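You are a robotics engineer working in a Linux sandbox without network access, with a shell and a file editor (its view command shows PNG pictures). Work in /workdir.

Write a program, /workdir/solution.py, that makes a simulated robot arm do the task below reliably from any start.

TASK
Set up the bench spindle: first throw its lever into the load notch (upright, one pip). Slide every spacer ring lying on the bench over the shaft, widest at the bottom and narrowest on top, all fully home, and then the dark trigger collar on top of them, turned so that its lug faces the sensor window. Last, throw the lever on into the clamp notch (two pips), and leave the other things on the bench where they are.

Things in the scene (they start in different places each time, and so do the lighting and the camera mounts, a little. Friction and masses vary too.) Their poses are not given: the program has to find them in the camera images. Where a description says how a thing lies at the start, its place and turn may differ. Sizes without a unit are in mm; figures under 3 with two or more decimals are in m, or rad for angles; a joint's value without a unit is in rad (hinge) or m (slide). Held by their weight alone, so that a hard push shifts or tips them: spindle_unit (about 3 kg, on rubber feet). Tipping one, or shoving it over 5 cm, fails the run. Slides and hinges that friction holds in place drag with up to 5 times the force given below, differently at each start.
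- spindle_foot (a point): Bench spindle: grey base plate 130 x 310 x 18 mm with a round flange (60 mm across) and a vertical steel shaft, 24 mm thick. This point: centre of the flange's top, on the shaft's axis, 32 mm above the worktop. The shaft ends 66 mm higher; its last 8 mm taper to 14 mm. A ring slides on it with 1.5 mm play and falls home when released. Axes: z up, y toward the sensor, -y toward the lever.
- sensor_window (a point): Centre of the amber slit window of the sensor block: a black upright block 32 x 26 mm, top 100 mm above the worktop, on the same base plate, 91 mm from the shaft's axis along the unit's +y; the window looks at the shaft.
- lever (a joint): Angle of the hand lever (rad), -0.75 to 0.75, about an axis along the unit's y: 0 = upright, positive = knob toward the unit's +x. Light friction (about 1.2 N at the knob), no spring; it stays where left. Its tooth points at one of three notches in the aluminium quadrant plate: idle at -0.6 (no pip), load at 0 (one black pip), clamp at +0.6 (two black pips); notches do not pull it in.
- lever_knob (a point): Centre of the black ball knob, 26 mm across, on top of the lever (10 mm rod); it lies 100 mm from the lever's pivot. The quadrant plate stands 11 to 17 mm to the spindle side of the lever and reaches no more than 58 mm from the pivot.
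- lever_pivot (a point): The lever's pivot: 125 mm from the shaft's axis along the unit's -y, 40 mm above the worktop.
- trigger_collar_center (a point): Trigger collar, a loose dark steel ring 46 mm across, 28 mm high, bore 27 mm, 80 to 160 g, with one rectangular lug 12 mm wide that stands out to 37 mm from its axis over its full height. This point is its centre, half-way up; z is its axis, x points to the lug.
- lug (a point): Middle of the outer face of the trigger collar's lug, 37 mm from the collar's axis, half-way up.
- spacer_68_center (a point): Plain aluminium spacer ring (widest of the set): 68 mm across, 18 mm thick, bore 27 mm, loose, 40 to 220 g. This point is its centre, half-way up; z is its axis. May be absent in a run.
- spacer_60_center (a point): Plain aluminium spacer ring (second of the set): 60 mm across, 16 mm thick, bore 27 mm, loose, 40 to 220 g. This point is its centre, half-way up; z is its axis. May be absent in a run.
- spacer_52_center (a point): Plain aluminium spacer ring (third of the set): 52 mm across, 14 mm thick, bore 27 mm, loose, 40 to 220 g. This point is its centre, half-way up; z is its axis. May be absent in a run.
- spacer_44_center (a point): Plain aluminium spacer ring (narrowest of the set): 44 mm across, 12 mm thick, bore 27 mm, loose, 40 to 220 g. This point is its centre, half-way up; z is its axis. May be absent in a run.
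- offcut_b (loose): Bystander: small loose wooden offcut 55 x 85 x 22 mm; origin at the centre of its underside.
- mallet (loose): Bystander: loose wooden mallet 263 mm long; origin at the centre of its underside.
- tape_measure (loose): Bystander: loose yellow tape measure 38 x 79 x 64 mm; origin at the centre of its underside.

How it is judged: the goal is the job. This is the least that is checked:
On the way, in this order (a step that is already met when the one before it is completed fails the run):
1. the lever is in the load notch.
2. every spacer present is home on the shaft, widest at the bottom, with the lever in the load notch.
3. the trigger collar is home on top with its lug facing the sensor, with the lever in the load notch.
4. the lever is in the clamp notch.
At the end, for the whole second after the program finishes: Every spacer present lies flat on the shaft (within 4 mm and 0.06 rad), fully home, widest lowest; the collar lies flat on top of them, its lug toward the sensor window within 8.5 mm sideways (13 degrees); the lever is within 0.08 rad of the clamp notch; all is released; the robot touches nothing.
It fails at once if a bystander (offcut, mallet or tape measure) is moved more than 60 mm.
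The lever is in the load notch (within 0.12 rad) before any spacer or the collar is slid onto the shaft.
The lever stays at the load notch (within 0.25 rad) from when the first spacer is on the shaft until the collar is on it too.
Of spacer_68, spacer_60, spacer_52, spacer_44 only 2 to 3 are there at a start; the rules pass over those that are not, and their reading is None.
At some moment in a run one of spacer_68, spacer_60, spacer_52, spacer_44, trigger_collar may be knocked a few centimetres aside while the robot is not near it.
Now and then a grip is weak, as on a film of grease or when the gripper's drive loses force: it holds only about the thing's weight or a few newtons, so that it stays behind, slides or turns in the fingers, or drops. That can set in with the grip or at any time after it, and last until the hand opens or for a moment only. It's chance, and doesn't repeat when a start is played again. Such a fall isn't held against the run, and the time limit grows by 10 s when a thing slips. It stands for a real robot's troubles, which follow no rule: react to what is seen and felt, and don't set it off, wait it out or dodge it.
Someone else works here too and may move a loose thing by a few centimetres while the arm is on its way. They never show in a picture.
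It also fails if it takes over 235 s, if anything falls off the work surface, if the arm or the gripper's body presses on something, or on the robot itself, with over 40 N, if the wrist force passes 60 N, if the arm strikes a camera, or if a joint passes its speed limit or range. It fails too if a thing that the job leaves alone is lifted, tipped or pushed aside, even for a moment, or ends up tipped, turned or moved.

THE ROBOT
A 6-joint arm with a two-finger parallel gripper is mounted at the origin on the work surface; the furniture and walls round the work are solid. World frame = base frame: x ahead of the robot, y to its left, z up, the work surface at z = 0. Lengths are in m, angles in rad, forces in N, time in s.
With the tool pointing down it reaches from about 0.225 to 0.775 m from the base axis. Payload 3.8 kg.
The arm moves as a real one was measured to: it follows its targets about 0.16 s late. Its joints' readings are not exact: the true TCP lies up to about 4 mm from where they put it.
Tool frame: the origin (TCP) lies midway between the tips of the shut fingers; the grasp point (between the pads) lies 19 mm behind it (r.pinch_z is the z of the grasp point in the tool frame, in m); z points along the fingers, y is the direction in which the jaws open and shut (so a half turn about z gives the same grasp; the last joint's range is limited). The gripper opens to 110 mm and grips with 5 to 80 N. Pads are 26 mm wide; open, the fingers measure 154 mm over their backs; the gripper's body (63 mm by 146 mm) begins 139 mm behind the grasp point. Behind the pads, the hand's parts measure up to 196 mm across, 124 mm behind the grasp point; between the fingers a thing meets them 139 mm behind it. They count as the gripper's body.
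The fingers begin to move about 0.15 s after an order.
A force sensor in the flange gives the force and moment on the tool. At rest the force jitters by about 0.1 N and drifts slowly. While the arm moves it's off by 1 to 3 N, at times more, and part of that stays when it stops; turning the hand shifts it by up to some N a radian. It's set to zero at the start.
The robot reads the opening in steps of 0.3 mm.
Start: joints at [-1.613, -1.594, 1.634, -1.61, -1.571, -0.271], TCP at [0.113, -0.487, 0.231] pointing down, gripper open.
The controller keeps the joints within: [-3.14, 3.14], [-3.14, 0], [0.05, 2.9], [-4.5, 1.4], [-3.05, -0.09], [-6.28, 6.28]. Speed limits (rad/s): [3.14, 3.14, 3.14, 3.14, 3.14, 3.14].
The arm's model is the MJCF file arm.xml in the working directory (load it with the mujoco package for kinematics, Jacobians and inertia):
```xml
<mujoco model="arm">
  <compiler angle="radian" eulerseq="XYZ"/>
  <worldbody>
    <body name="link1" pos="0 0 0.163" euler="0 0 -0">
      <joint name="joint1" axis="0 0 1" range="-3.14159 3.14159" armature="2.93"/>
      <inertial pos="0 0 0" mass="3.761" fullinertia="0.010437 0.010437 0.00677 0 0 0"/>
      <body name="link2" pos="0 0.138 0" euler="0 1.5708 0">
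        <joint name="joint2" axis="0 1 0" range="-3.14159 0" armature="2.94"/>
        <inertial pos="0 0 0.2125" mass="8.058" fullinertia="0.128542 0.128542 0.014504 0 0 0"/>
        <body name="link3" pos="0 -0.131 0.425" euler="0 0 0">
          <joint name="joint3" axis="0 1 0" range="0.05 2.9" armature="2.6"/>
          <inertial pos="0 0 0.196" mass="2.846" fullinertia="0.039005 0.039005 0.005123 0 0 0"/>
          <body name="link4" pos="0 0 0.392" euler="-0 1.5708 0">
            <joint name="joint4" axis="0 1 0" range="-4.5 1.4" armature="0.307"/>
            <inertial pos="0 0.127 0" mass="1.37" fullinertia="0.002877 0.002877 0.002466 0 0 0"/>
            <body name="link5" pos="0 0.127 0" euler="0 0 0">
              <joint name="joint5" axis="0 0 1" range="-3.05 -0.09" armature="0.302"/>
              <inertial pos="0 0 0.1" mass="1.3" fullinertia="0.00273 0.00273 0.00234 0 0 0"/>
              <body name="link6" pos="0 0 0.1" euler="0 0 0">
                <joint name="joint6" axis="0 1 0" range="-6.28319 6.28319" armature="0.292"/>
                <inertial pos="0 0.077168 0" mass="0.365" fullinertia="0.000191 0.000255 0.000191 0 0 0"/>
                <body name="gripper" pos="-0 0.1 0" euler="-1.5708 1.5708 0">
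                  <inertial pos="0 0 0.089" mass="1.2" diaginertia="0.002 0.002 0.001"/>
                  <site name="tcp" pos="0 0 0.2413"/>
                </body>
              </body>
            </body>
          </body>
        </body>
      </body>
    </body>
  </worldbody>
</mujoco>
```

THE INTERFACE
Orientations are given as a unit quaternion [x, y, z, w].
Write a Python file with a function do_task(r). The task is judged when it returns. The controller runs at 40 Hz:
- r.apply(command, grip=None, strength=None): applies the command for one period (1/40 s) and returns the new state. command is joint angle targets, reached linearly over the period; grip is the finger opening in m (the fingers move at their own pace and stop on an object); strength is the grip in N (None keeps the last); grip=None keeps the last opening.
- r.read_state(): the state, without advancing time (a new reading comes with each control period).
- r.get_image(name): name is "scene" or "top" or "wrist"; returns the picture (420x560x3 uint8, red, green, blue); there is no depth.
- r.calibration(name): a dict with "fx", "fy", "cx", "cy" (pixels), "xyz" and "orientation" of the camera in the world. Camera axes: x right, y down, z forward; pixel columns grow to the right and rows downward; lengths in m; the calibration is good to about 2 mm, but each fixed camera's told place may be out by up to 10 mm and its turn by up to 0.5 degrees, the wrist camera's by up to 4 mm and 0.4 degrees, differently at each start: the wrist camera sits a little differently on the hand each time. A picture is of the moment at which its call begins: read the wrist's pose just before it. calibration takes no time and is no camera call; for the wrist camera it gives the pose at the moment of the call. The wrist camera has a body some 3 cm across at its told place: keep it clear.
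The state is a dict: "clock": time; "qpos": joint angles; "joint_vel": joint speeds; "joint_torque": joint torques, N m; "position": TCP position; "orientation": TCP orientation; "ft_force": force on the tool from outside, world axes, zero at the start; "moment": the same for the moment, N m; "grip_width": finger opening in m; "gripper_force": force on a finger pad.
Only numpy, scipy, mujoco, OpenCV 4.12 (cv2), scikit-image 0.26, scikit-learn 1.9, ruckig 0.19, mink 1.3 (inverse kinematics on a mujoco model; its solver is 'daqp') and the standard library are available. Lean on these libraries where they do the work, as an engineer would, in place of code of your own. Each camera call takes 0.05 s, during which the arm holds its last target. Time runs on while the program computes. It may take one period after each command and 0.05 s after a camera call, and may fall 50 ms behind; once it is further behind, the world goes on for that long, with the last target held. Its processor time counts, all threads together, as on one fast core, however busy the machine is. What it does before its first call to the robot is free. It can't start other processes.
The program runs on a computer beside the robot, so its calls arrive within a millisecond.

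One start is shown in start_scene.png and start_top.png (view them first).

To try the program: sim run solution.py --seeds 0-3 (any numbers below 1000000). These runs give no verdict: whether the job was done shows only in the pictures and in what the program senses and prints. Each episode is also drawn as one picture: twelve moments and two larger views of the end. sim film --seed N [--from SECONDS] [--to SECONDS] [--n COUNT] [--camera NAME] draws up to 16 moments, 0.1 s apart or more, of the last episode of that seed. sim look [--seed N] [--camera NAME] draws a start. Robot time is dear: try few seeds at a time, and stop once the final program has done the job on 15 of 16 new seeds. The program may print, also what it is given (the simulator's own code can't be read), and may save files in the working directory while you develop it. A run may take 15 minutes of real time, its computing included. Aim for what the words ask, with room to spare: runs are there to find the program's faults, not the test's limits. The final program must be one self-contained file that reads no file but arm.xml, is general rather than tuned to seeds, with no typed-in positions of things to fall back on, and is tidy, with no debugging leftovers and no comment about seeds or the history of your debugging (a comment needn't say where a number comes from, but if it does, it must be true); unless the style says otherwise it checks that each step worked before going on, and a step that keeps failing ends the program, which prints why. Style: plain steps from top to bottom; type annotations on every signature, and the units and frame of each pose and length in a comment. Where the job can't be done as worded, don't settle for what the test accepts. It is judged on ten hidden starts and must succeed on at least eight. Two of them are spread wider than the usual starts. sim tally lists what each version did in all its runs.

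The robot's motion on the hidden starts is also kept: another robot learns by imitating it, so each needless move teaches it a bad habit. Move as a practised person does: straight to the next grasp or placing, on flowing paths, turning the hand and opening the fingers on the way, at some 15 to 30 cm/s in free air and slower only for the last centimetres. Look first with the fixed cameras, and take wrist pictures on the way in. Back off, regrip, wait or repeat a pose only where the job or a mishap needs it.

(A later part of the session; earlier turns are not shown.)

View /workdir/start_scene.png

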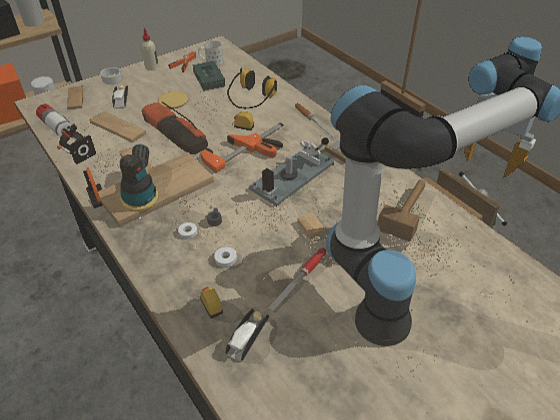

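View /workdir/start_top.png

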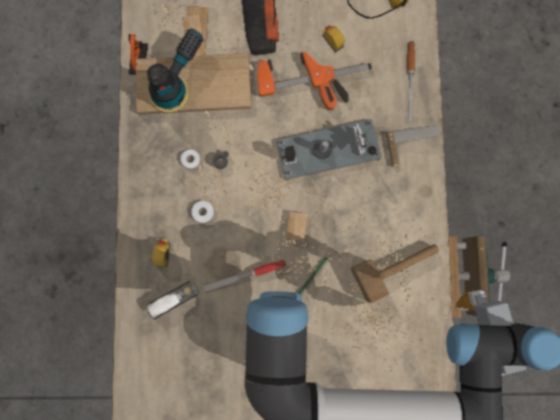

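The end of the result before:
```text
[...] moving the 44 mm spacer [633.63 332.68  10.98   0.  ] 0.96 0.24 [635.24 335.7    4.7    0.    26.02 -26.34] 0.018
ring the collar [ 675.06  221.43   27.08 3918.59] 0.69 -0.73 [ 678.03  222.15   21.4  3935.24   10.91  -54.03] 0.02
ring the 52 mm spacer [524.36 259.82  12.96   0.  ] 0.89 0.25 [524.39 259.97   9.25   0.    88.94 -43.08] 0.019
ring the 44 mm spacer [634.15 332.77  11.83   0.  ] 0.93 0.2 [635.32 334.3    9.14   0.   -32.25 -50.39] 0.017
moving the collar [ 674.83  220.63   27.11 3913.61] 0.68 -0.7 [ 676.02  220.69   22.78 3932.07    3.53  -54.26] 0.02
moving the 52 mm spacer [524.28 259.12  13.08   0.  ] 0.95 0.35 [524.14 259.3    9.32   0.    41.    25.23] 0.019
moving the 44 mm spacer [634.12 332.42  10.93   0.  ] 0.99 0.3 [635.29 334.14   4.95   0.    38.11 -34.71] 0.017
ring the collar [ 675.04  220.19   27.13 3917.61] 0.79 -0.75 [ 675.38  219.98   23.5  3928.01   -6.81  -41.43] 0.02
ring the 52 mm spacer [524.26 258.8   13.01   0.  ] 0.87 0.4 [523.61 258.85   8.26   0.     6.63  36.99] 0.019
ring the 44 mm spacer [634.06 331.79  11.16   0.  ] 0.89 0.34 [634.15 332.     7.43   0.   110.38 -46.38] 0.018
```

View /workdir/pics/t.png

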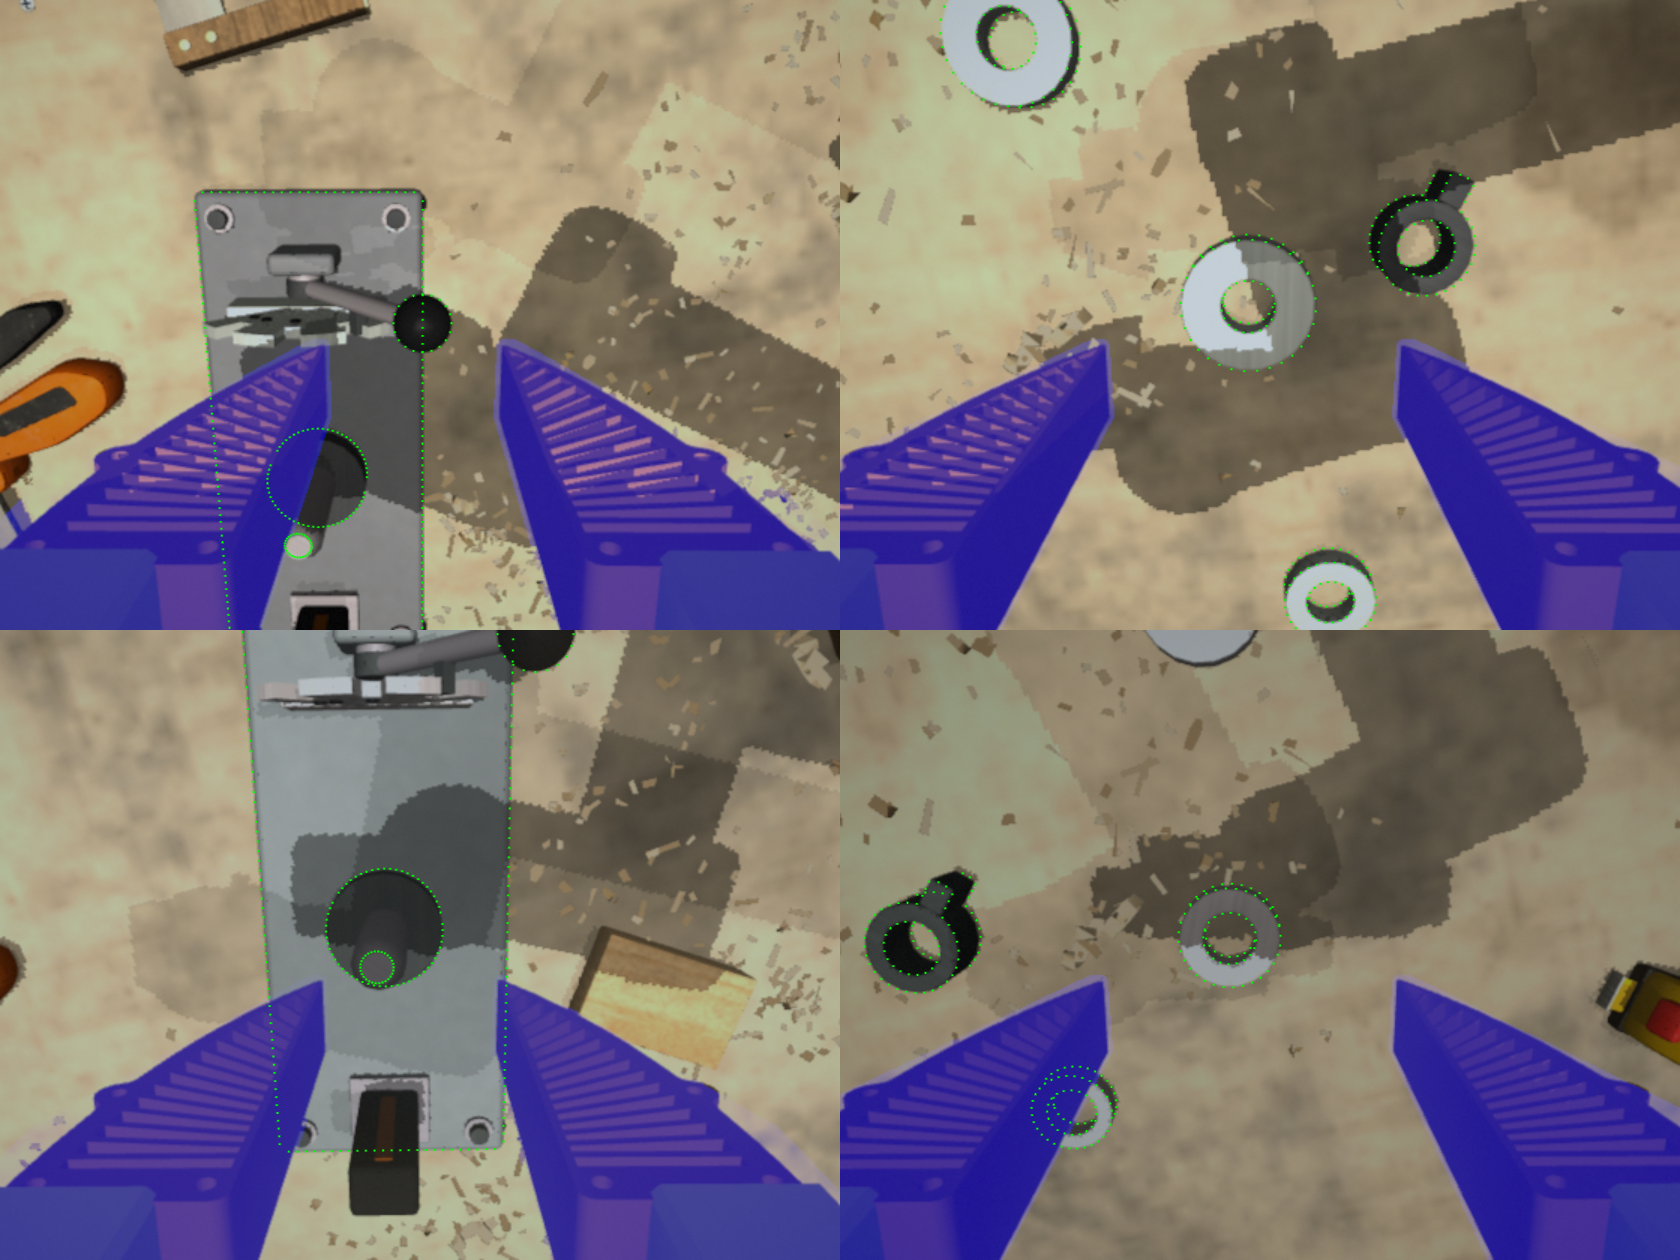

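```bash
cd /workdir; python3 - <<'E'
s=open('dev/p1.py').read()
def rep(a,b):
    global s
    assert s.count(a)==1,a
    s=s.replace(a,b)
def between(a,b,new):
    global s
    i=s.index(a);j=s.index(b,i) if b else len(s)
    s=s[:i]+new+s[j:]
rep('''

class StepFailed(Exception):
    """A step of the job could not be done."""
''','''GOOD_SUPPORT = 0.55  # a model with this share of its edges matched is really there

# Motion.
PERIOD = 1 / 40  # s
TRAVEL_SPEED, APPROACH_SPEED, THREADING_SPEED = 0.28, 0.16, 0.06  # m/s
TURN_RADIUS = 0.16  # m of travel that take as long as a radian of turning the hand
CARRY_Z = 0.128  # m, world: TCP height at which a held ring clears the shaft and the sensor
TIP_CLEARANCE = 0.0045  # m from the underside of a gripped ring up to the fingertips
GRIP_FORCE = 20.0  # N
TOUCH_FORCE, CRASH_FORCE = 7.0, 28.0  # N at the wrist
TRIES = 5


class StepFailed(Exception):
    """A step of the job cannot be done."""


class Mishap(Exception):
    """One try at a step went wrong."""
''')
between("    def plan(","    def hide(",'''    def plan(self, plane: Array, size: Array, cell: float) -> Array:
        """Both layers on a grid (m) centred on a pose (world): columns along its x, rows its y."""
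        corner = to_world(plane, np.array([*-size / 2, 0]))
        grid = np.column_stack([cell * rotation(plane)[:, :2], corner - self.eye])
        return cv2.warpPerspective(self.layers, self.projection @ grid,
                                   np.rint(size / cell).astype(int), borderValue=(np.nan, np.nan),
                                   flags=cv2.INTER_LINEAR | cv2.WARP_INVERSE_MAP)

''')
rep("view.plan(MAP_CORNER, MAP_SIZE, MAP_CELL, 0.010)","view.plan(flat_pose(*(MAP_CORNER + MAP_SIZE / 2), 0.010), MAP_SIZE, MAP_CELL)")
rep('''"""Level pose (world) where a ring's two top rims show best, within `radius` of `near` (m)."""''',
'''"""The pose `near` (world), slid by up to `radius` (m) to where a ring's top rims show best."""''')
rep("view.plan(near[:2] - half, np.full(2, 2 * half), cell, near[2])","view.plan(near, np.full(2, 2 * half), cell)")
rep("    return flat_pose(*(near[:2] - half + cell * np.array(cv2.minMaxLoc(score)[3])), near[2])",
"    slide = cell * np.array(cv2.minMaxLoc(score)[3]) - half\n    return np.array([*to_world(near, np.array([*slide, 0])), *near[3:]])")
rep("[0.02, 0.02, 0.001, 0.1,","[0.02, 0.02, 1e-5, 0.1,")
rep("rise: float = 0.001","rise: float = 1e-5")
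rep('''def find_lever(view: View, unit: Array) -> float:
    """The lever's angle (rad): where on its arc the knob stands out most as a dark disc."""''','''def find_lever(view: View, unit: Array) -> float | None:
    """The lever's angle (rad), by where on its arc the knob shows as a dark disc, if it does."""''')
rep('''raise StepFailed("the lever's knob is not to be seen")''',"return None")
rep("def blueness_map(",'''def find_ring(view: View, ring: Ring, near: Array, radius: float) -> Fit:
    """Look for a ring at the height and tilt of the pose `near` (world), within `radius` (m)."""
    guess = find_rims(view, ring, near, radius)
    if ring.is_collar:
        guess[3] = find_lug(view, guess)
    fit = fit_ring(view, ring, guess, *((0.1, 0.003) if slant(near) > 0.05 else ()))
    light = brightness(view, fit.pose, ring.diameter)
    right_shade = light < -0.1 if ring.is_collar else light > -0.35
    return fit if right_shade else Fit(fit.pose, 0.0)


def blueness_map(''')
rep("def wrap(",'''def slant(pose: Array) -> float:
    """How far (rad) a pose is from level."""
    return float(np.linalg.norm(pose[4:]))


def wrap(''')
between("    peaks = []","def wrist_mount_error",'''    ringlike = (best == cv2.dilate(best, np.ones((span, span)))) & (best > 0.76)
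    has_metal = cv2.blur(metal, (span, span))[span:-span, span:-span] > METAL_BLUE / 4
    peaks = []  # (brightness, place on the worktop, likeness to each spacer size)
    for row, column in np.argwhere(ringlike & has_metal):
        place = MAP_CORNER + MAP_CELL * (np.array([column, row]) + span)
        likeness = scores[:, row, column]
        light = brightness(top, flat_pose(*place, 0.010), SPACER_SIZES[likeness.argmax()][0])
        peaks.append((light, place, likeness))
    if len(peaks) < 3:
        raise StepFailed(f"only {len(peaks)} rings are to be seen")
    (_, collar_place, _), *spacers = sorted(peaks, key=lambda peak: peak[0])
    sizes, matches = linear_sum_assignment(np.array([peak[2] for peak in spacers]).T, maximize=True)
    rings = [Ring(*SPACER_SIZES[size], flat_pose(*spacers[match][1], SPACER_SIZES[size][1]))
             for size, match in zip(sizes, matches)]
    return rings + [Ring(*COLLAR_SIZE, flat_pose(*collar_place, COLLAR_SIZE[1]), is_collar=True)]


''')
rep('''x, y = PAD_HALF_WIDTH, state["grip_width"] / 2''','''x, y = PAD_HALF_WIDTH, state["grip_width"] / 2 + 0.0005  # the pads look slightly wider apart''')
rep('''    fit = fit_edges(view, lambda eye: pads, told, np.array([0.004] * 3 + [1e-5] * 3), (16, 5, 3), bluer=-1)
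    print(round(fit.support,2),end=' ')
''','''    spread = np.array([0.004, 0.004, 0.004, 1e-5, 1e-5, 1e-5])
    fit = fit_edges(view, lambda eye: pads, told, spread, (16, 5, 3), bluer=-1)
    if fit.support < GOOD_SUPPORT:
        raise StepFailed("the wrist camera does not show the fingertips")
''')
rep("REACH = (0.225, 0.80)  # from the base axis\n","")
between("def wrist_view",None,'''# ---------------------------------------------------------------- the arm

class Stroke:
    """A straight, jerk-limited change of the hand pose (m and rad, world), from rest to rest."""

    def __init__(self, change: Array, speed: float) -> None:
        self.change = change
        self.length = max(np.linalg.norm(change[:3]), abs(change[3]) * TURN_RADIUS, 1e-6)  # m
        limits = ruckig.InputParameter(1)
        limits.target_position = [self.length]
        limits.max_velocity, limits.max_acceleration, limits.max_jerk = [speed], [0.9], [6.0]
        self.profile = ruckig.Trajectory(1)
        ruckig.Ruckig(1).calculate(limits, self.profile)
        self.age = 0.0  # s

    def remainder(self, lead: float) -> Array:
        """The part of the change that is still to come, `lead` s from now."""
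        done = self.profile.at_time(max(self.age + lead, 0.0))[0][0]
        return self.change * (1 - done / self.length)


class Arm:
    """The robot. Its hand follows a sum of strokes; strokes that overlap round off the corners."""

    def __init__(self, robot: Any) -> None:
        self.robot = robot
        self.joints = mink.Configuration(mujoco.MjModel.from_xml_path("arm.xml"))
        self.tcp_task = mink.FrameTask("tcp", "site", position_cost=1.0, orientation_cost=1.0)
        self.state = robot.read_state()
        self.joints.update(self.state["qpos"])
        self.goal = self.pose[:4]  # hand pose at the end of all strokes
        self.strokes: list[Stroke] = []
        self.opening: float | None = None  # m, as ordered
        self.held_width: float | None = None  # m, while a ring is gripped
        self.force_limit = CRASH_FORCE  # N
        view = View(robot.calibration("wrist"), robot.get_image("wrist"))
        self.mount_error = wrist_mount_error(view, self.state)  # m, tool frame

    @property
    def pose(self) -> Array:
        """Measured pose (world) of the hand frame: at the TCP, x along tool x, z up."""
        tool = Rotation.from_quat(self.state["orientation"]).as_matrix()
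        return flat_pose(*self.state["position"], np.arctan2(tool[1, 0], tool[0, 0]))

    def command(self, lead: float = 0.0) -> Array:
        """The hand pose to order `lead` s from now."""
        return self.goal - sum(stroke.remainder(lead) for stroke in self.strokes)

    def tick(self, lead: float = 0.0) -> None:
        """Run one control period, feeling for a collision and for the loss of a held ring."""
        for stroke in self.strokes:
            stroke.age += PERIOD
        self.strokes = [stroke for stroke in self.strokes if stroke.age < stroke.profile.duration]
        hand = self.command(lead)
        down = mink.SO3.from_rpy_radians(np.pi, 0.0, hand[3])
        self.tcp_task.set_target(mink.SE3.from_rotation_and_translation(down, hand[:3]))
        for _ in range(2):
            step = mink.solve_ik(self.joints, [self.tcp_task], 1.0, "daqp", damping=1e-6)
            self.joints.integrate_inplace(step, 1.0)
        self.state = self.robot.apply(self.joints.q.copy(), self.opening, GRIP_FORCE)
        if np.linalg.norm(self.state["ft_force"]) > self.force_limit:
            self.halt()
            raise Mishap("the hand ran into something")
        if self.held_width is not None and self.state["grip_width"] < self.held_width - 0.004:
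            self.brake()
            raise Mishap("it slipped out of the fingers")

    def aim(self, goal: Array, speed: float = TRAVEL_SPEED) -> None:
        """Start a stroke to a hand pose, on top of those under way (speed in m/s)."""
        self.strokes.append(Stroke(goal - self.goal, speed))
        self.goal = goal.copy()

    def aim_z(self, z: float, speed: float = TRAVEL_SPEED) -> None:
        """Start a stroke straight up or down to a TCP height (m, world)."""
        self.aim(np.array([*self.goal[:2], z, self.goal[3]]), speed)

    def left(self) -> float:
        """The way (m) that the ordered hand pose has still to go, turning included."""
        rest = self.goal - self.command()
        return max(np.linalg.norm(rest[:3]), abs(rest[3]) * TURN_RADIUS)

    def run(self, until_left: float = 0.0) -> None:
        """Follow the strokes until only this much (m) of them is left."""
        while self.left() > until_left:
            self.tick()

    def run_until_touch(self) -> Array | None:
        """Follow the strokes, but stop at a touch and return its force (N, world)."""
        free = self.state["ft_force"]
        while self.strokes:
            self.tick()
            force = self.state["ft_force"] - free
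            if np.linalg.norm(force) > TOUCH_FORCE:
                self.halt()
                return force
            free = free + 0.04 * force  # follows the sensor's drift
        return None

    def wait(self, duration: float) -> None:
        """Let this long (s) pass."""
        for _ in range(round(duration / PERIOD)):
            self.tick()

    def brake(self) -> None:
        """Drop the strokes; the lagging arm comes to rest at the pose last ordered."""
        self.goal, self.strokes = self.command(), []

    def halt(self) -> None:
        """Stop where the hand is now."""
        self.brake()
        self.goal[:3] = self.state["position"]

    def nearest_yaw(self, yaw: float, period: float = 2 * np.pi) -> float:
        """Of the hand yaws equal to this one but for whole periods (rad), the nearest in range."""
        turn = wrap(yaw - self.goal[3], period)
        last_joint = self.joints.q[5] - (self.goal[3] + turn - self.command()[3])
        return self.goal[3] + turn + period * np.sign(last_joint) * (abs(last_joint) > 5.5)

    def grip(self, width: float) -> None:
        """Close on a thing of this width (m) and check that it is there."""
        self.opening = width - 0.014
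        widths = []
        while len(widths) < 12 or (np.ptp(widths[-4:]) > 0.0004 and len(widths) < 60):
            self.tick()
            widths.append(self.state["grip_width"])
        if not -0.004 < widths[-1] - width < 0.008:
            raise Mishap(f"the fingers closed to {widths[-1] * 1000:.0f} mm")
        self.held_width = min(widths[-1], width)

    def release(self, width: float) -> None:
        """Open from round a thing of this width (m)."""
        self.held_width, self.opening = None, width + 2 * JAW_GAP
        self.wait(0.15)

    def look(self) -> View:
        """A wrist picture, taken on the move, with the fingers blanked out."""
        self.tick(PERIOD)  # run ahead before the camera call holds the target
        state = self.state
        view = View(self.robot.calibration("wrist"), self.robot.get_image("wrist"))
        for stroke in self.strokes:
            stroke.age += 1.5 * PERIOD
        tool = Rotation.from_quat(state["orientation"]).as_matrix()
        view.eye += tool @ self.mount_error
        for side in (-1, 1):
            finger = [[x, side * (state["grip_width"] / 2 + y), z]
                      for y, z in FINGER_PROFILE for x in (-PAD_HALF_WIDTH, PAD_HALF_WIDTH)]
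            view.hide(state["position"] + np.array(finger) @ tool.T)
        return view

    def look_from(self, camera: str) -> View:
        """A picture from a fixed camera."""
        return View(self.robot.calibration(camera), self.robot.get_image(camera))


# ---------------------------------------------------------------- what is known of the bench

class Bench:
    """Where things are: first as the top camera shows them, then as the wrist camera does."""

    def __init__(self, top: View) -> None:
        self.unit = survey_unit(top)  # pose, world
        self.rings = survey_rings(top)
        self.lever = find_lever(top, self.unit)  # rad
        if self.lever is None:
            raise StepFailed("the lever's knob is not to be seen")
        self.clutter = np.ones(np.rint(MAP_SIZE / MAP_CELL).astype(int)[::-1], np.uint8)
        self.update_clutter(top)

    @property
    def sensor_yaw(self) -> float:
        """Direction (rad, world) from the shaft to the sensor."""
        return self.unit[3] + np.pi / 2

    def home(self, ring: Ring) -> Array:
        """The pose (world) of a ring that is fully home on the shaft."""
        stack = self.rings[:self.rings.index(ring) + 1]
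        top = FLANGE_TOP + sum(below.thickness for below in stack)
        return flat_pose(*self.unit[:2], top, self.sensor_yaw)

    def update_unit(self, view: View) -> bool:
        """Take the unit's pose from a picture, and say whether it shows there."""
        fit = fit_unit(view, self.unit)
        if fit.support > GOOD_SUPPORT:
            self.unit = fit.pose
        return fit.support > GOOD_SUPPORT

    def update_lever(self, view: View) -> bool:
        """Take the lever's angle from a picture, and say whether it shows there."""
        self.update_unit(view)
        angle = find_lever(view, self.unit)
        if angle is not None:
            self.lever = angle
        return angle is not None

    def update_ring(self, view: View, ring: Ring) -> bool:
        """Take a lying ring's pose from a picture, and say whether it shows there."""
        fit = find_ring(view, ring, ring.pose, 0.06)
        if fit.support > GOOD_SUPPORT:
            ring.pose = fit.pose
        return fit.support > GOOD_SUPPORT

    def update_clutter(self, view: View) -> None:
        """Mark on the map what is not bare worktop, as far as the picture shows it."""
        blue = blueness_map(view)
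        np.copyto(self.clutter, np.abs(blue) > METAL_BLUE, where=np.isfinite(blue))

    def clearance(self, ring: Ring, points: Array) -> Array:
        """Distance (m) from points (x, y in m, world) to the nearest thing but this ring."""
        clutter = cv2.morphologyEx(self.clutter, cv2.MORPH_OPEN, np.ones((4, 4), np.uint8))
        centre = np.rint((ring.pose[:2] - MAP_CORNER) / MAP_CELL).astype(int)
        extent = (LUG_REACH if ring.is_collar else ring.diameter / 2) + 0.008
        cv2.circle(clutter, centre, round(extent / MAP_CELL), 0, -1)
        if ring.pose[2] - ring.thickness > PLATE_TOP - 0.003:
            plate = (to_world(self.unit, PLATE_EDGES[:, :3])[:, :2] - MAP_CORNER) / MAP_CELL
            cv2.fillConvexPoly(clutter, np.rint(plate).astype(np.int32), 0)
            for corners in UNIT_UPRIGHTS:
                upright = (to_world(self.unit, corners)[:, :2] - MAP_CORNER) / MAP_CELL
                cv2.fillConvexPoly(clutter, np.rint(upright).astype(np.int32), 1)
        distance = cv2.distanceTransform(1 - clutter, cv2.DIST_L2, 3) * MAP_CELL
        cells = ((points - MAP_CORNER) / MAP_CELL).astype(np.float32)
        return cv2.remap(distance, cells, None, cv2.INTER_LINEAR)


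# ---------------------------------------------------------------- the steps

def throw_lever(arm: Arm, bench: Bench, notch: float) -> None:
    """Straddle the knob and sweep it to the notch (rad) with the inside of a finger."""
    gap = 0.012  # m from each finger to the knob

    def at_knob(angle: float, aside: float, above: float) -> Array:
        """Hand pose this far (m) along the unit's x and z from the knob at this angle (rad)."""
        tcp = knob_centre(bench.unit, angle) + rotation(bench.unit) @ [aside, 0, above]
        return np.array([*tcp, arm.nearest_yaw(bench.sensor_yaw, np.pi)])

    for _ in range(TRIES):
        try:
            arm.opening = 2 * (KNOB_RADIUS + gap)
            arm.aim(at_knob(bench.lever, 0.0, 0.035))
            arm.run(until_left=0.02)
            bench.update_lever(arm.look())
            arm.aim(at_knob(bench.lever, 0.0, 0.035))
            arm.run(until_left=0.012)
            arm.aim(at_knob(bench.lever, 0.0, -0.012), APPROACH_SPEED)
            arm.run(until_left=0.006)

            # Where the lever leans away, the fingertip stays higher, to clear the rod.
            depth = 0.012 - 0.008 * abs(notch)
            arm.aim(at_knob(notch, gap * np.sign(notch - bench.lever), -depth), 0.12)
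            arm.run()
            arm.aim(at_knob(notch, 0.0, 0.035))
            arm.run(until_left=0.025)
            if bench.update_lever(arm.look()) and abs(bench.lever - notch) < 0.045:
                return
            raise Mishap(f"it is not seen in its notch (last seen at {bench.lever:.2f} rad)")
        except Mishap as mishap:
            print(f"The lever: {mishap}.")
            back_off(arm, LEVER_PIVOT[2] + LEVER_LENGTH + 0.035)
    raise StepFailed(f"the lever does not go to {notch} rad")


def back_off(arm: Arm, z: float) -> None:
    """Rise out of whatever the hand may touch, to at least this TCP height (m, world)."""
    arm.force_limit = np.inf
    arm.aim_z(max(z, arm.goal[2]))
    arm.run()
    arm.force_limit = CRASH_FORCE


def choose_grasp(arm: Arm, bench: Bench, ring: Ring) -> Array:
    """The hand pose for gripping a ring that leaves room for the fingers and needs least turning."""
    if slant(ring.pose) > 0.15:  # across the level diameter
        yaws = np.arctan2(ring.pose[5], ring.pose[4]) + np.pi / 2 + np.linspace(-0.3, 0.3, 7)
        awkward = 0.5 * np.abs(yaws - yaws.mean())
    elif ring.is_collar:  # with the lug between the fingers
        yaws = ring.pose[3] + np.linspace(-0.5, 0.5, 11)
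        awkward = 2.5 * np.abs(yaws - yaws.mean())
    else:
        yaws = bench.sensor_yaw + np.linspace(-np.pi / 2, np.pi / 2, 37)
        awkward = 1.2 * np.abs(yaws - yaws.mean())
    yaws = np.array([arm.nearest_yaw(yaw, np.pi) for yaw in yaws])
    fingers = np.array([x + 1j * side * (ring.diameter / 2 + JAW_GAP + y)
                        for x in (-PAD_HALF_WIDTH, 0, PAD_HALF_WIDTH)
                        for y in (0, FINGER_THICKNESS / 2, FINGER_THICKNESS) for side in (-1, 1)])
    turned = np.exp(1j * yaws)[:, None] * fingers
    room = bench.clearance(ring, ring.pose[:2] + np.dstack([turned.real, turned.imag]))
    cramped = np.clip(1 - room / 0.010, 0, 1)
    cost = 6 * cramped.max(axis=1) + 10 * cramped.mean(axis=1) + awkward + abs(yaws - arm.goal[3])
    middle = to_world(ring.pose, np.array([0, 0, -ring.thickness / 2]))
    z = max(middle[2] - ring.thickness / 2, 0.0) + TIP_CLEARANCE
    return np.array([*middle[:2], z, yaws[cost.argmin()]])


def pick_up(arm: Arm, bench: Bench, ring: Ring) -> Array:
    """Grip a ring and start to lift it. Returns its pose in the hand frame."""
    hover_z = max(CARRY_Z, ring.pose[2] + 0.04)

    def head_for_ring() -> Array:
        """Steer to above the ring as last seen, and return the hand pose for gripping it."""
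        grasp = choose_grasp(arm, bench, ring)
        arm.aim(np.array([*grasp[:2], hover_z, grasp[3]]))
        return grasp

    head_for_ring()
    arm.run(until_left=max(0.06, arm.left() - 0.08))
    arm.opening = ring.diameter + 2 * JAW_GAP
    for left in (0.06, 0.02, 0.0):
        arm.run(until_left=left)
        view = arm.look()
        if bench.update_ring(view, ring):
            break
    else:
        raise Mishap("it is not where it was")
    arm.tick()
    bench.update_clutter(view)
    grasp = head_for_ring()
    arm.run(until_left=0.03)
    arm.aim(grasp, APPROACH_SPEED)

    # A last look, while the fingers can still stop short of a ring that has been moved.
    arm.run(until_left=ring.thickness + 0.012)
    if not bench.update_ring(arm.look(), ring):
        arm.brake()
        raise Mishap("it is not where it was")
    middle = to_world(ring.pose, np.array([0, 0, -ring.thickness / 2]))
    if np.linalg.norm(middle[:2] - grasp[:2]) > 0.005:
        arm.brake()
        raise Mishap("it has moved")
    arm.aim(np.array([*middle[:2], *grasp[2:]]))
    arm.run(until_left=0.0005)
    arm.grip(ring.diameter)

    held = flat_pose(*to_local(arm.pose, ring.pose[:3]), wrap(ring.pose[3] - arm.pose[3]))
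    held[1] = 0.0  # the jaws centre it
    arm.aim_z(CARRY_Z)
    arm.run(until_left=0.095 if grasp[2] < 0.008 else 0.02)
    return held


def see_held(arm: Arm, view: View, ring: Ring, held: Array) -> Array | None:
    """The pose (hand frame) of the ring last known at `held`, or None if it is not level."""
    guess = flat_pose(*to_world(arm.pose, held[:3]), arm.pose[3] + held[3])
    fit = fit_ring(view, ring, find_rims(view, ring, guess, 0.012), tilt=0.15, rise=0.0003)
    if fit.support < 0.45 or slant(fit.pose) > 0.16:
        return None
    return flat_pose(*to_local(arm.pose, fit.pose[:3]), wrap(fit.pose[3] - arm.pose[3]))


def set_down(arm: Arm, bench: Bench, ring: Ring) -> None:
    """Lower a crookedly held ring onto the nearest clear patch of the worktop."""
    arm.brake()
    places = arm.goal[:2] + np.linspace(0, 0.2, 21)[:, None, None] * spokes(24)[:, :2]
    lack = np.maximum(ring.diameter / 2 + 0.04 - bench.clearance(ring, places), 0)
    out_of_reach = np.abs(np.linalg.norm(places, axis=2) - 0.5) > 0.22
    cost = 20 * lack + out_of_reach + np.linalg.norm(places - arm.goal[:2], axis=2)
    arm.aim_z(CARRY_Z)
    arm.aim(np.array([*places.reshape(-1, 2)[cost.argmin()], CARRY_Z, arm.goal[3]]))
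    arm.run(until_left=0.01)
    arm.aim_z(ring.diameter / 2 + 0.02)
    arm.run(until_left=0.01)
    arm.aim_z(TIP_CLEARANCE, THREADING_SPEED)
    arm.run_until_touch()


def thread_on(arm: Arm, bench: Bench, ring: Ring, held: Array) -> None:
    """Carry the ring, which is at `held` in the hand frame, to the shaft and lower it home."""
    def over_shaft() -> Array:
        """Hand pose that puts the ring on the shaft's axis, and a lug toward the sensor."""
        yaw = arm.nearest_yaw(bench.sensor_yaw - (held[3] if ring.is_collar else 0.0))
        offset = rotation(flat_pose(0, 0, 0, yaw)) @ held[:3]
        return np.array([*(bench.unit[:2] - offset[:2]), CARRY_Z, yaw])

    arm.aim(over_shaft())
    for left in (0.10, 0.015):
        arm.run(until_left=left)
        view = arm.look()
        held = see_held(arm, view, ring, held)
        if held is None:
            set_down(arm, bench, ring)
            raise Mishap("it sat crooked in the fingers")
        bench.update_unit(view)
        arm.aim(over_shaft())
    arm.run(until_left=0.004)

    underside = held[2] - ring.thickness  # m above the TCP
    seat = bench.home(ring)[2] - ring.thickness  # m, world
    for _ in range(TRIES):
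        arm.aim_z(seat + 0.003 - underside, THREADING_SPEED)
        force = arm.run_until_touch()
        if force is None or arm.pose[2] + underside < SHAFT_TOP - 0.014:
            return
        # It rests on the taper, which pushes it toward the shaft's axis.
        arm.aim(arm.goal + [*(0.002 * force[:2] / max(np.linalg.norm(force[:2]), 2.0)), 0, 0])
        back_off(arm, arm.goal[2] + 0.006)
    set_down(arm, bench, ring)
    raise Mishap("it does not go onto the shaft")


def is_home(view: View, bench: Bench, ring: Ring) -> bool:
    """Whether the picture shows the ring fully home, and a lug toward the sensor."""
    home = bench.home(ring)
    fit = fit_ring(view, ring, home)
    return (fit.support > 0.4 and np.linalg.norm(fit.pose[:2] - home[:2]) < 0.0035
            and abs(wrap(fit.pose[3] - home[3])) < 0.13)


def search(arm: Arm, bench: Bench, ring: Ring) -> None:
    """Find a ring that was dropped or moved."""
    for z in (0.0, 0.22):
        back_off(arm, z)
        view = arm.look()
        fits = [find_ring(view, ring, flat_pose(*arm.pose[:2], floor + ring.thickness), 0.2) for floor in (0, PLATE_TOP)]
        best = max(fits, key=lambda fit: fit.support)
        if best.support > GOOD_SUPPORT:
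            ring.pose = best.pose
            return
    raise StepFailed(f"{ring} is not to be found")


def mount(arm: Arm, bench: Bench, ring: Ring) -> None:
    """Put a ring onto the shaft, and see that it is home."""
    for _ in range(TRIES):
        try:
            held = pick_up(arm, bench, ring)
            thread_on(arm, bench, ring, held)
            arm.release(ring.diameter)
            arm.aim_z(CARRY_Z)
            arm.run(until_left=min(0.045, arm.left() - 0.015))
        except Mishap as mishap:
            print(f"{str(ring).capitalize()}: {mishap}.")
            arm.held_width, arm.opening = None, ring.diameter + 2 * JAW_GAP
            back_off(arm, min(arm.pose[2] + 0.04, CARRY_Z))
        if is_home(arm.look(), bench, ring):
            ring.pose = bench.home(ring)
            return
        search(arm, bench, ring)
    raise StepFailed(f"{ring} is not on the shaft after {TRIES} tries")


def do_task(r: Any) -> None:
    """Do the whole job with the robot `r`."""
    cv2.setNumThreads(1)
    try:
        arm = Arm(r)
        bench = Bench(arm.look_from("top"))
        throw_lever(arm, bench, LOAD_NOTCH)
        for ring in bench.rings:
            mount(arm, bench, ring)
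        throw_lever(arm, bench, CLAMP_NOTCH)
        arm.run()
        print(f"Done: {', '.join(map(str, bench.rings))} on, lever at {bench.lever:.2f} rad.")
    except (StepFailed, Mishap) as reason:
        print(f"Stopped: {reason}.")
''')
rep("@dataclass\nclass Ring","@dataclass(eq=False)\nclass Ring")
rep("LUG_EDGES = ",'''UNIT_UPRIGHTS = [FLANGE_RADIUS * spokes(12)] + [  # footprints of the flange, sensor and lever
    np.array([[-x, near, 0], [x, near, 0], [x, far, 0], [-x, far, 0]])
    for x, near, far in [(0.022, 0.072, 0.110), (0.060, -0.100, -0.150)]]
LUG_EDGES = ''')
open('solution.py','w').write(s)
E
cat > dev/tail.py <<'E'


# ---- development recorder
import pickle as _pk, time as _tm
np.set_printoptions(precision=1,suppress=True,linewidth=160)
class _Rec:
    def __init__(s,r): s.r=r;s.log=[];s.pics=[];s.t=0
    def read_state(s): return s.r.read_state()
    def calibration(s,n): return s.r.calibration(n)
    def apply(s,q,g=None,f=None):
        st=s.r.apply(q,_grip(s,g),f);s.t=st['clock'];s.log.append((q,g,st));return st
    def get_image(s,n):
        st,c=s.r.read_state(),s.r.calibration(n);im=s.r.get_image(n);k=len(s.pics)
        if k<len(s.buf): s.buf[k]=im;s.pics.append((n,st,c,s.buf[k]))
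        return im
def _grip(s,g): return g
def _wrap(name,fmt):
    f=globals()[name]
    def g(*a,**k):
        o=f(*a,**k);_L.append(f'{_R.t:.2f} p{len(_R.pics)-1} {name} {fmt(o,a)}');_C.append((name,len(_R.pics)-1,o if isinstance(o,(np.ndarray,float,bool)) else tuple(o) if isinstance(o,Fit) else None));return o
    globals()[name]=g
_L=[];_C=[]
_wrap('fit_unit',lambda o,a:f'{o.pose[[0,1,3]]*1e3} {o.support:.2f}')
_wrap('fit_ring',lambda o,a:f'{a[1]} {o.pose*1e3} {o.support:.2f}')
_wrap('find_lever',lambda o,a:o and round(o,3))
_wrap('see_held',lambda o,a:None if o is None else o[:4]*1e3)
_wrap('is_home',lambda o,a:o)
_wrap('wrist_mount_error',lambda o,a:o*1e3)
_print=print
def print(*a): _L.append(f'{_R.t:.2f} '+' '.join(map(str,a)));_print(f'{_R.t:.1f}',*a)
_do=do_task
def do_task(r):
    global _R
    _R=_Rec(r);_R.buf=np.ones((70,420,560,3),np.uint8)
    try: _do(_R)
    finally:
        k=f"data/run_{int(abs(_R.pics[1][2]['xyz'][0])*1e7)%100000:05d}"
        _pk.dump((_R.log,_R.pics,_C),open(k+'.pkl','wb'));open(k+'.txt','w').write('\n'.join(_L)+'\n');_print(k)
E
cat solution.py dev/tail.py > dev/rec.py; time sim run dev/rec.py --seeds 0-1; cat data/run_*.txt
```

```text
seed 0: ran (27.1 s)
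  peaks (forces smoothed over 0.04 s; joint_speed as a share of its limit): {'wrist_N': 12.55, 'joint_speed': 0.28}
  printed:
    25.8 Stopped: the 44 mm spacer is not to be found.
    data/run_16994
seed 1: ran (13.1 s, 0.1 s of it while the program computed)
  peaks (forces smoothed over 0.04 s; joint_speed as a share of its limit): {'wrist_N': 27.75, 'joint_speed': 0.18}
  printed:
    3.9 The lever: it is not seen in its notch (last seen at -0.37 rad).
    6.2 The lever: it is not seen in its notch (last seen at -0.56 rad).
    8.7 The lever: it is not seen in its notch (last seen at -0.37 rad).
    9.9 The lever: the hand ran into something.
    11.2 The lever: the hand ran into something.
    11.7 Stopped: the lever does not go to 0.0 rad.
    data/run_65285
seed 0 drawn, picture: /workdir/pics/film_21_0.png
seed 1 drawn, picture: /workdir/pics/film_21_1.png
2 run
0.00 p0 wrist_mount_error [-2.6  0.5  0.4]
0.00 p1 fit_unit [ 627.4 -119.4 -296.2] 1.00
0.00 p1 fit_unit [ 615.7 -157.7 2845.5] 1.00
0.00 p1 find_lever -0.457
2.15 p2 fit_unit [ 623.7 -119.4 -286.5] 0.96
2.15 p2 find_lever -0.487
3.80 p3 fit_unit [ 623.1 -120.3 -283.4] 0.94
3.80 p3 find_lever -0.027
5.10 p4 fit_ring the 68 mm spacer [643.9  84.   18.    0.   -0.   -0. ] 0.95
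5.97 p5 fit_ring the 68 mm spacer [644.   83.8  18.    0.    0.   -0. ] 0.88
7.55 p6 fit_ring the 68 mm spacer [636.9   8.4 137.9   0.3  49.7 -28.3] 0.63
7.55 p6 see_held [   -0.4    -0.1    13.  -1287.5]
7.55 p6 fit_unit [ 625.1 -121.4 -285.1] 0.81
7.90 p7 fit_ring the 68 mm spacer [628.5 -82.7 140.8  -1.4  38.6 -31.8] 0.68
7.90 p7 see_held [   -0.4     0.2    13.  -1287.5]
7.90 p7 fit_unit [ 624.4 -121.1 -283.7] 0.87
10.22 p8 fit_ring the 68 mm spacer [ 624.7 -120.8   50.  1287.1   -0.    -0. ] 0.65
10.22 p8 is_home True
12.00 p9 fit_ring the 60 mm spacer [449.6 312.4  16.    0.    0.    0. ] 0.97
12.90 p10 fit_ring the 60 mm spacer [450.1 312.6  16.    0.    0.   -0. ] 0.91
15.38 p11 fit_ring the 60 mm spacer [574.9   3.4 138.9  -0.1  53.6 -30.8] 0.66
15.38 p11 see_held [   -0.1     0.1    10.9 -1287.2]
15.38 p11 fit_unit [ 630.  -105.4 -283.9] 0.80
15.70 p12 fit_ring the 60 mm spacer [608.  -73.9 138.9  -0.5  51.2 -26.4] 0.71
15.70 p12 see_held [   -0.2     0.1    10.9 -1287.2]
15.70 p12 fit_unit [ 624.8 -119.8 -284.5] 0.78
17.90 p13 fit_ring the 60 mm spacer [ 625.  -119.5   66.  1286.3    0.    -0. ] 0.51
17.90 p13 is_home True
19.30 p14 fit_ring the 44 mm spacer [393.6 162.5  12.    0.   -0.    0. ] 0.81
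20.23 p15 fit_ring the 44 mm spacer [393.9 163.3  12.    0.   -0.   -0. ] 0.91
22.32 p16 fit_ring the 44 mm spacer [543.1 -18.7 135.2  -0.   80.4 -31.8] 0.66
22.32 p16 see_held [   -0.     -0.      6.9 -1286.2]
22.32 p16 fit_unit [ 623.5 -128.1 -283. ] 0.78
22.68 p17 fit_ring the 44 mm spacer [600.6 -93.5 135.1   0.6  65.7 -36.7] 0.66
22.68 p17 see_held [    0.      0.1     6.9 -1286.2]
22.68 p17 fit_unit [ 624.2 -121.1 -284.6] 0.97
24.45 p18 fit_ring the 44 mm spacer [ 624.4 -120.8   78.  1286.2    0.    -0. ] 0.39
24.45 p18 is_home False
24.85 p19 fit_ring the 44 mm spacer [628.5 -93.4  12.   -0.    0.    0. ] 0.26
24.85 p19 fit_ring the 44 mm spacer [628.7 -96.6  30.   -0.    0.    0. ] 0.32
25.75 p20 fit_ring the 44 mm spacer [ 628.2 -109.    12.    -0.     0.    -0. ] 0.43
25.75 p20 fit_ring the 44 mm spacer [ 628.3 -112.7   30.    -0.    -0.    -0. ] 0.39
25.75 Stopped: the 44 mm spacer is not to be found.
0.00 p0 wrist_mount_error [-2.1 -3.2 -0.1]
0.00 p1 fit_unit [ 580.2 -122.5  268.7] 0.94
0.00 p1 fit_unit [  590.8  -161.1 -2872.9] 0.94
0.00 p1 find_lever -0.642
2.12 p2 fit_unit [ 584.3 -121.4  268. ] 0.56
2.12 p2 find_lever None
3.90 p3 fit_unit [ 583.4 -121.6  276.4] 0.64
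3.90 p3 find_lever -0.37
3.90 The lever: it is not seen in its notch (last seen at -0.37 rad).
4.55 p4 fit_unit [ 583.3 -121.6  276.6] 0.61
4.55 p4 find_lever 0.028
6.22 p5 fit_unit [ 583.1 -121.7  278.7] 0.47
6.22 p5 find_lever -0.56
6.22 The lever: it is not seen in its notch (last seen at -0.56 rad).
6.97 p6 fit_unit [ 583.8 -121.5  272.2] 0.65
6.97 p6 find_lever -0.06
8.72 p7 fit_unit [ 583.4 -121.6  277.1] 0.64
8.72 p7 find_lever -0.37
8.72 The lever: it is not seen in its notch (last seen at -0.37 rad).
9.38 p8 fit_unit [ 583.4 -121.6  276.7] 0.61
9.38 p8 find_lever None
9.90 The lever: the hand ran into something.
10.50 p9 fit_unit [ 583.8 -121.5  272.8] 0.75
10.50 p9 find_lever -0.235
11.15 The lever: the hand ran into something.
11.70 Stopped: the lever does not go to 0.0 rad.

real	0m56.442s
user	0m0.047s
sys	0m0.004s
```

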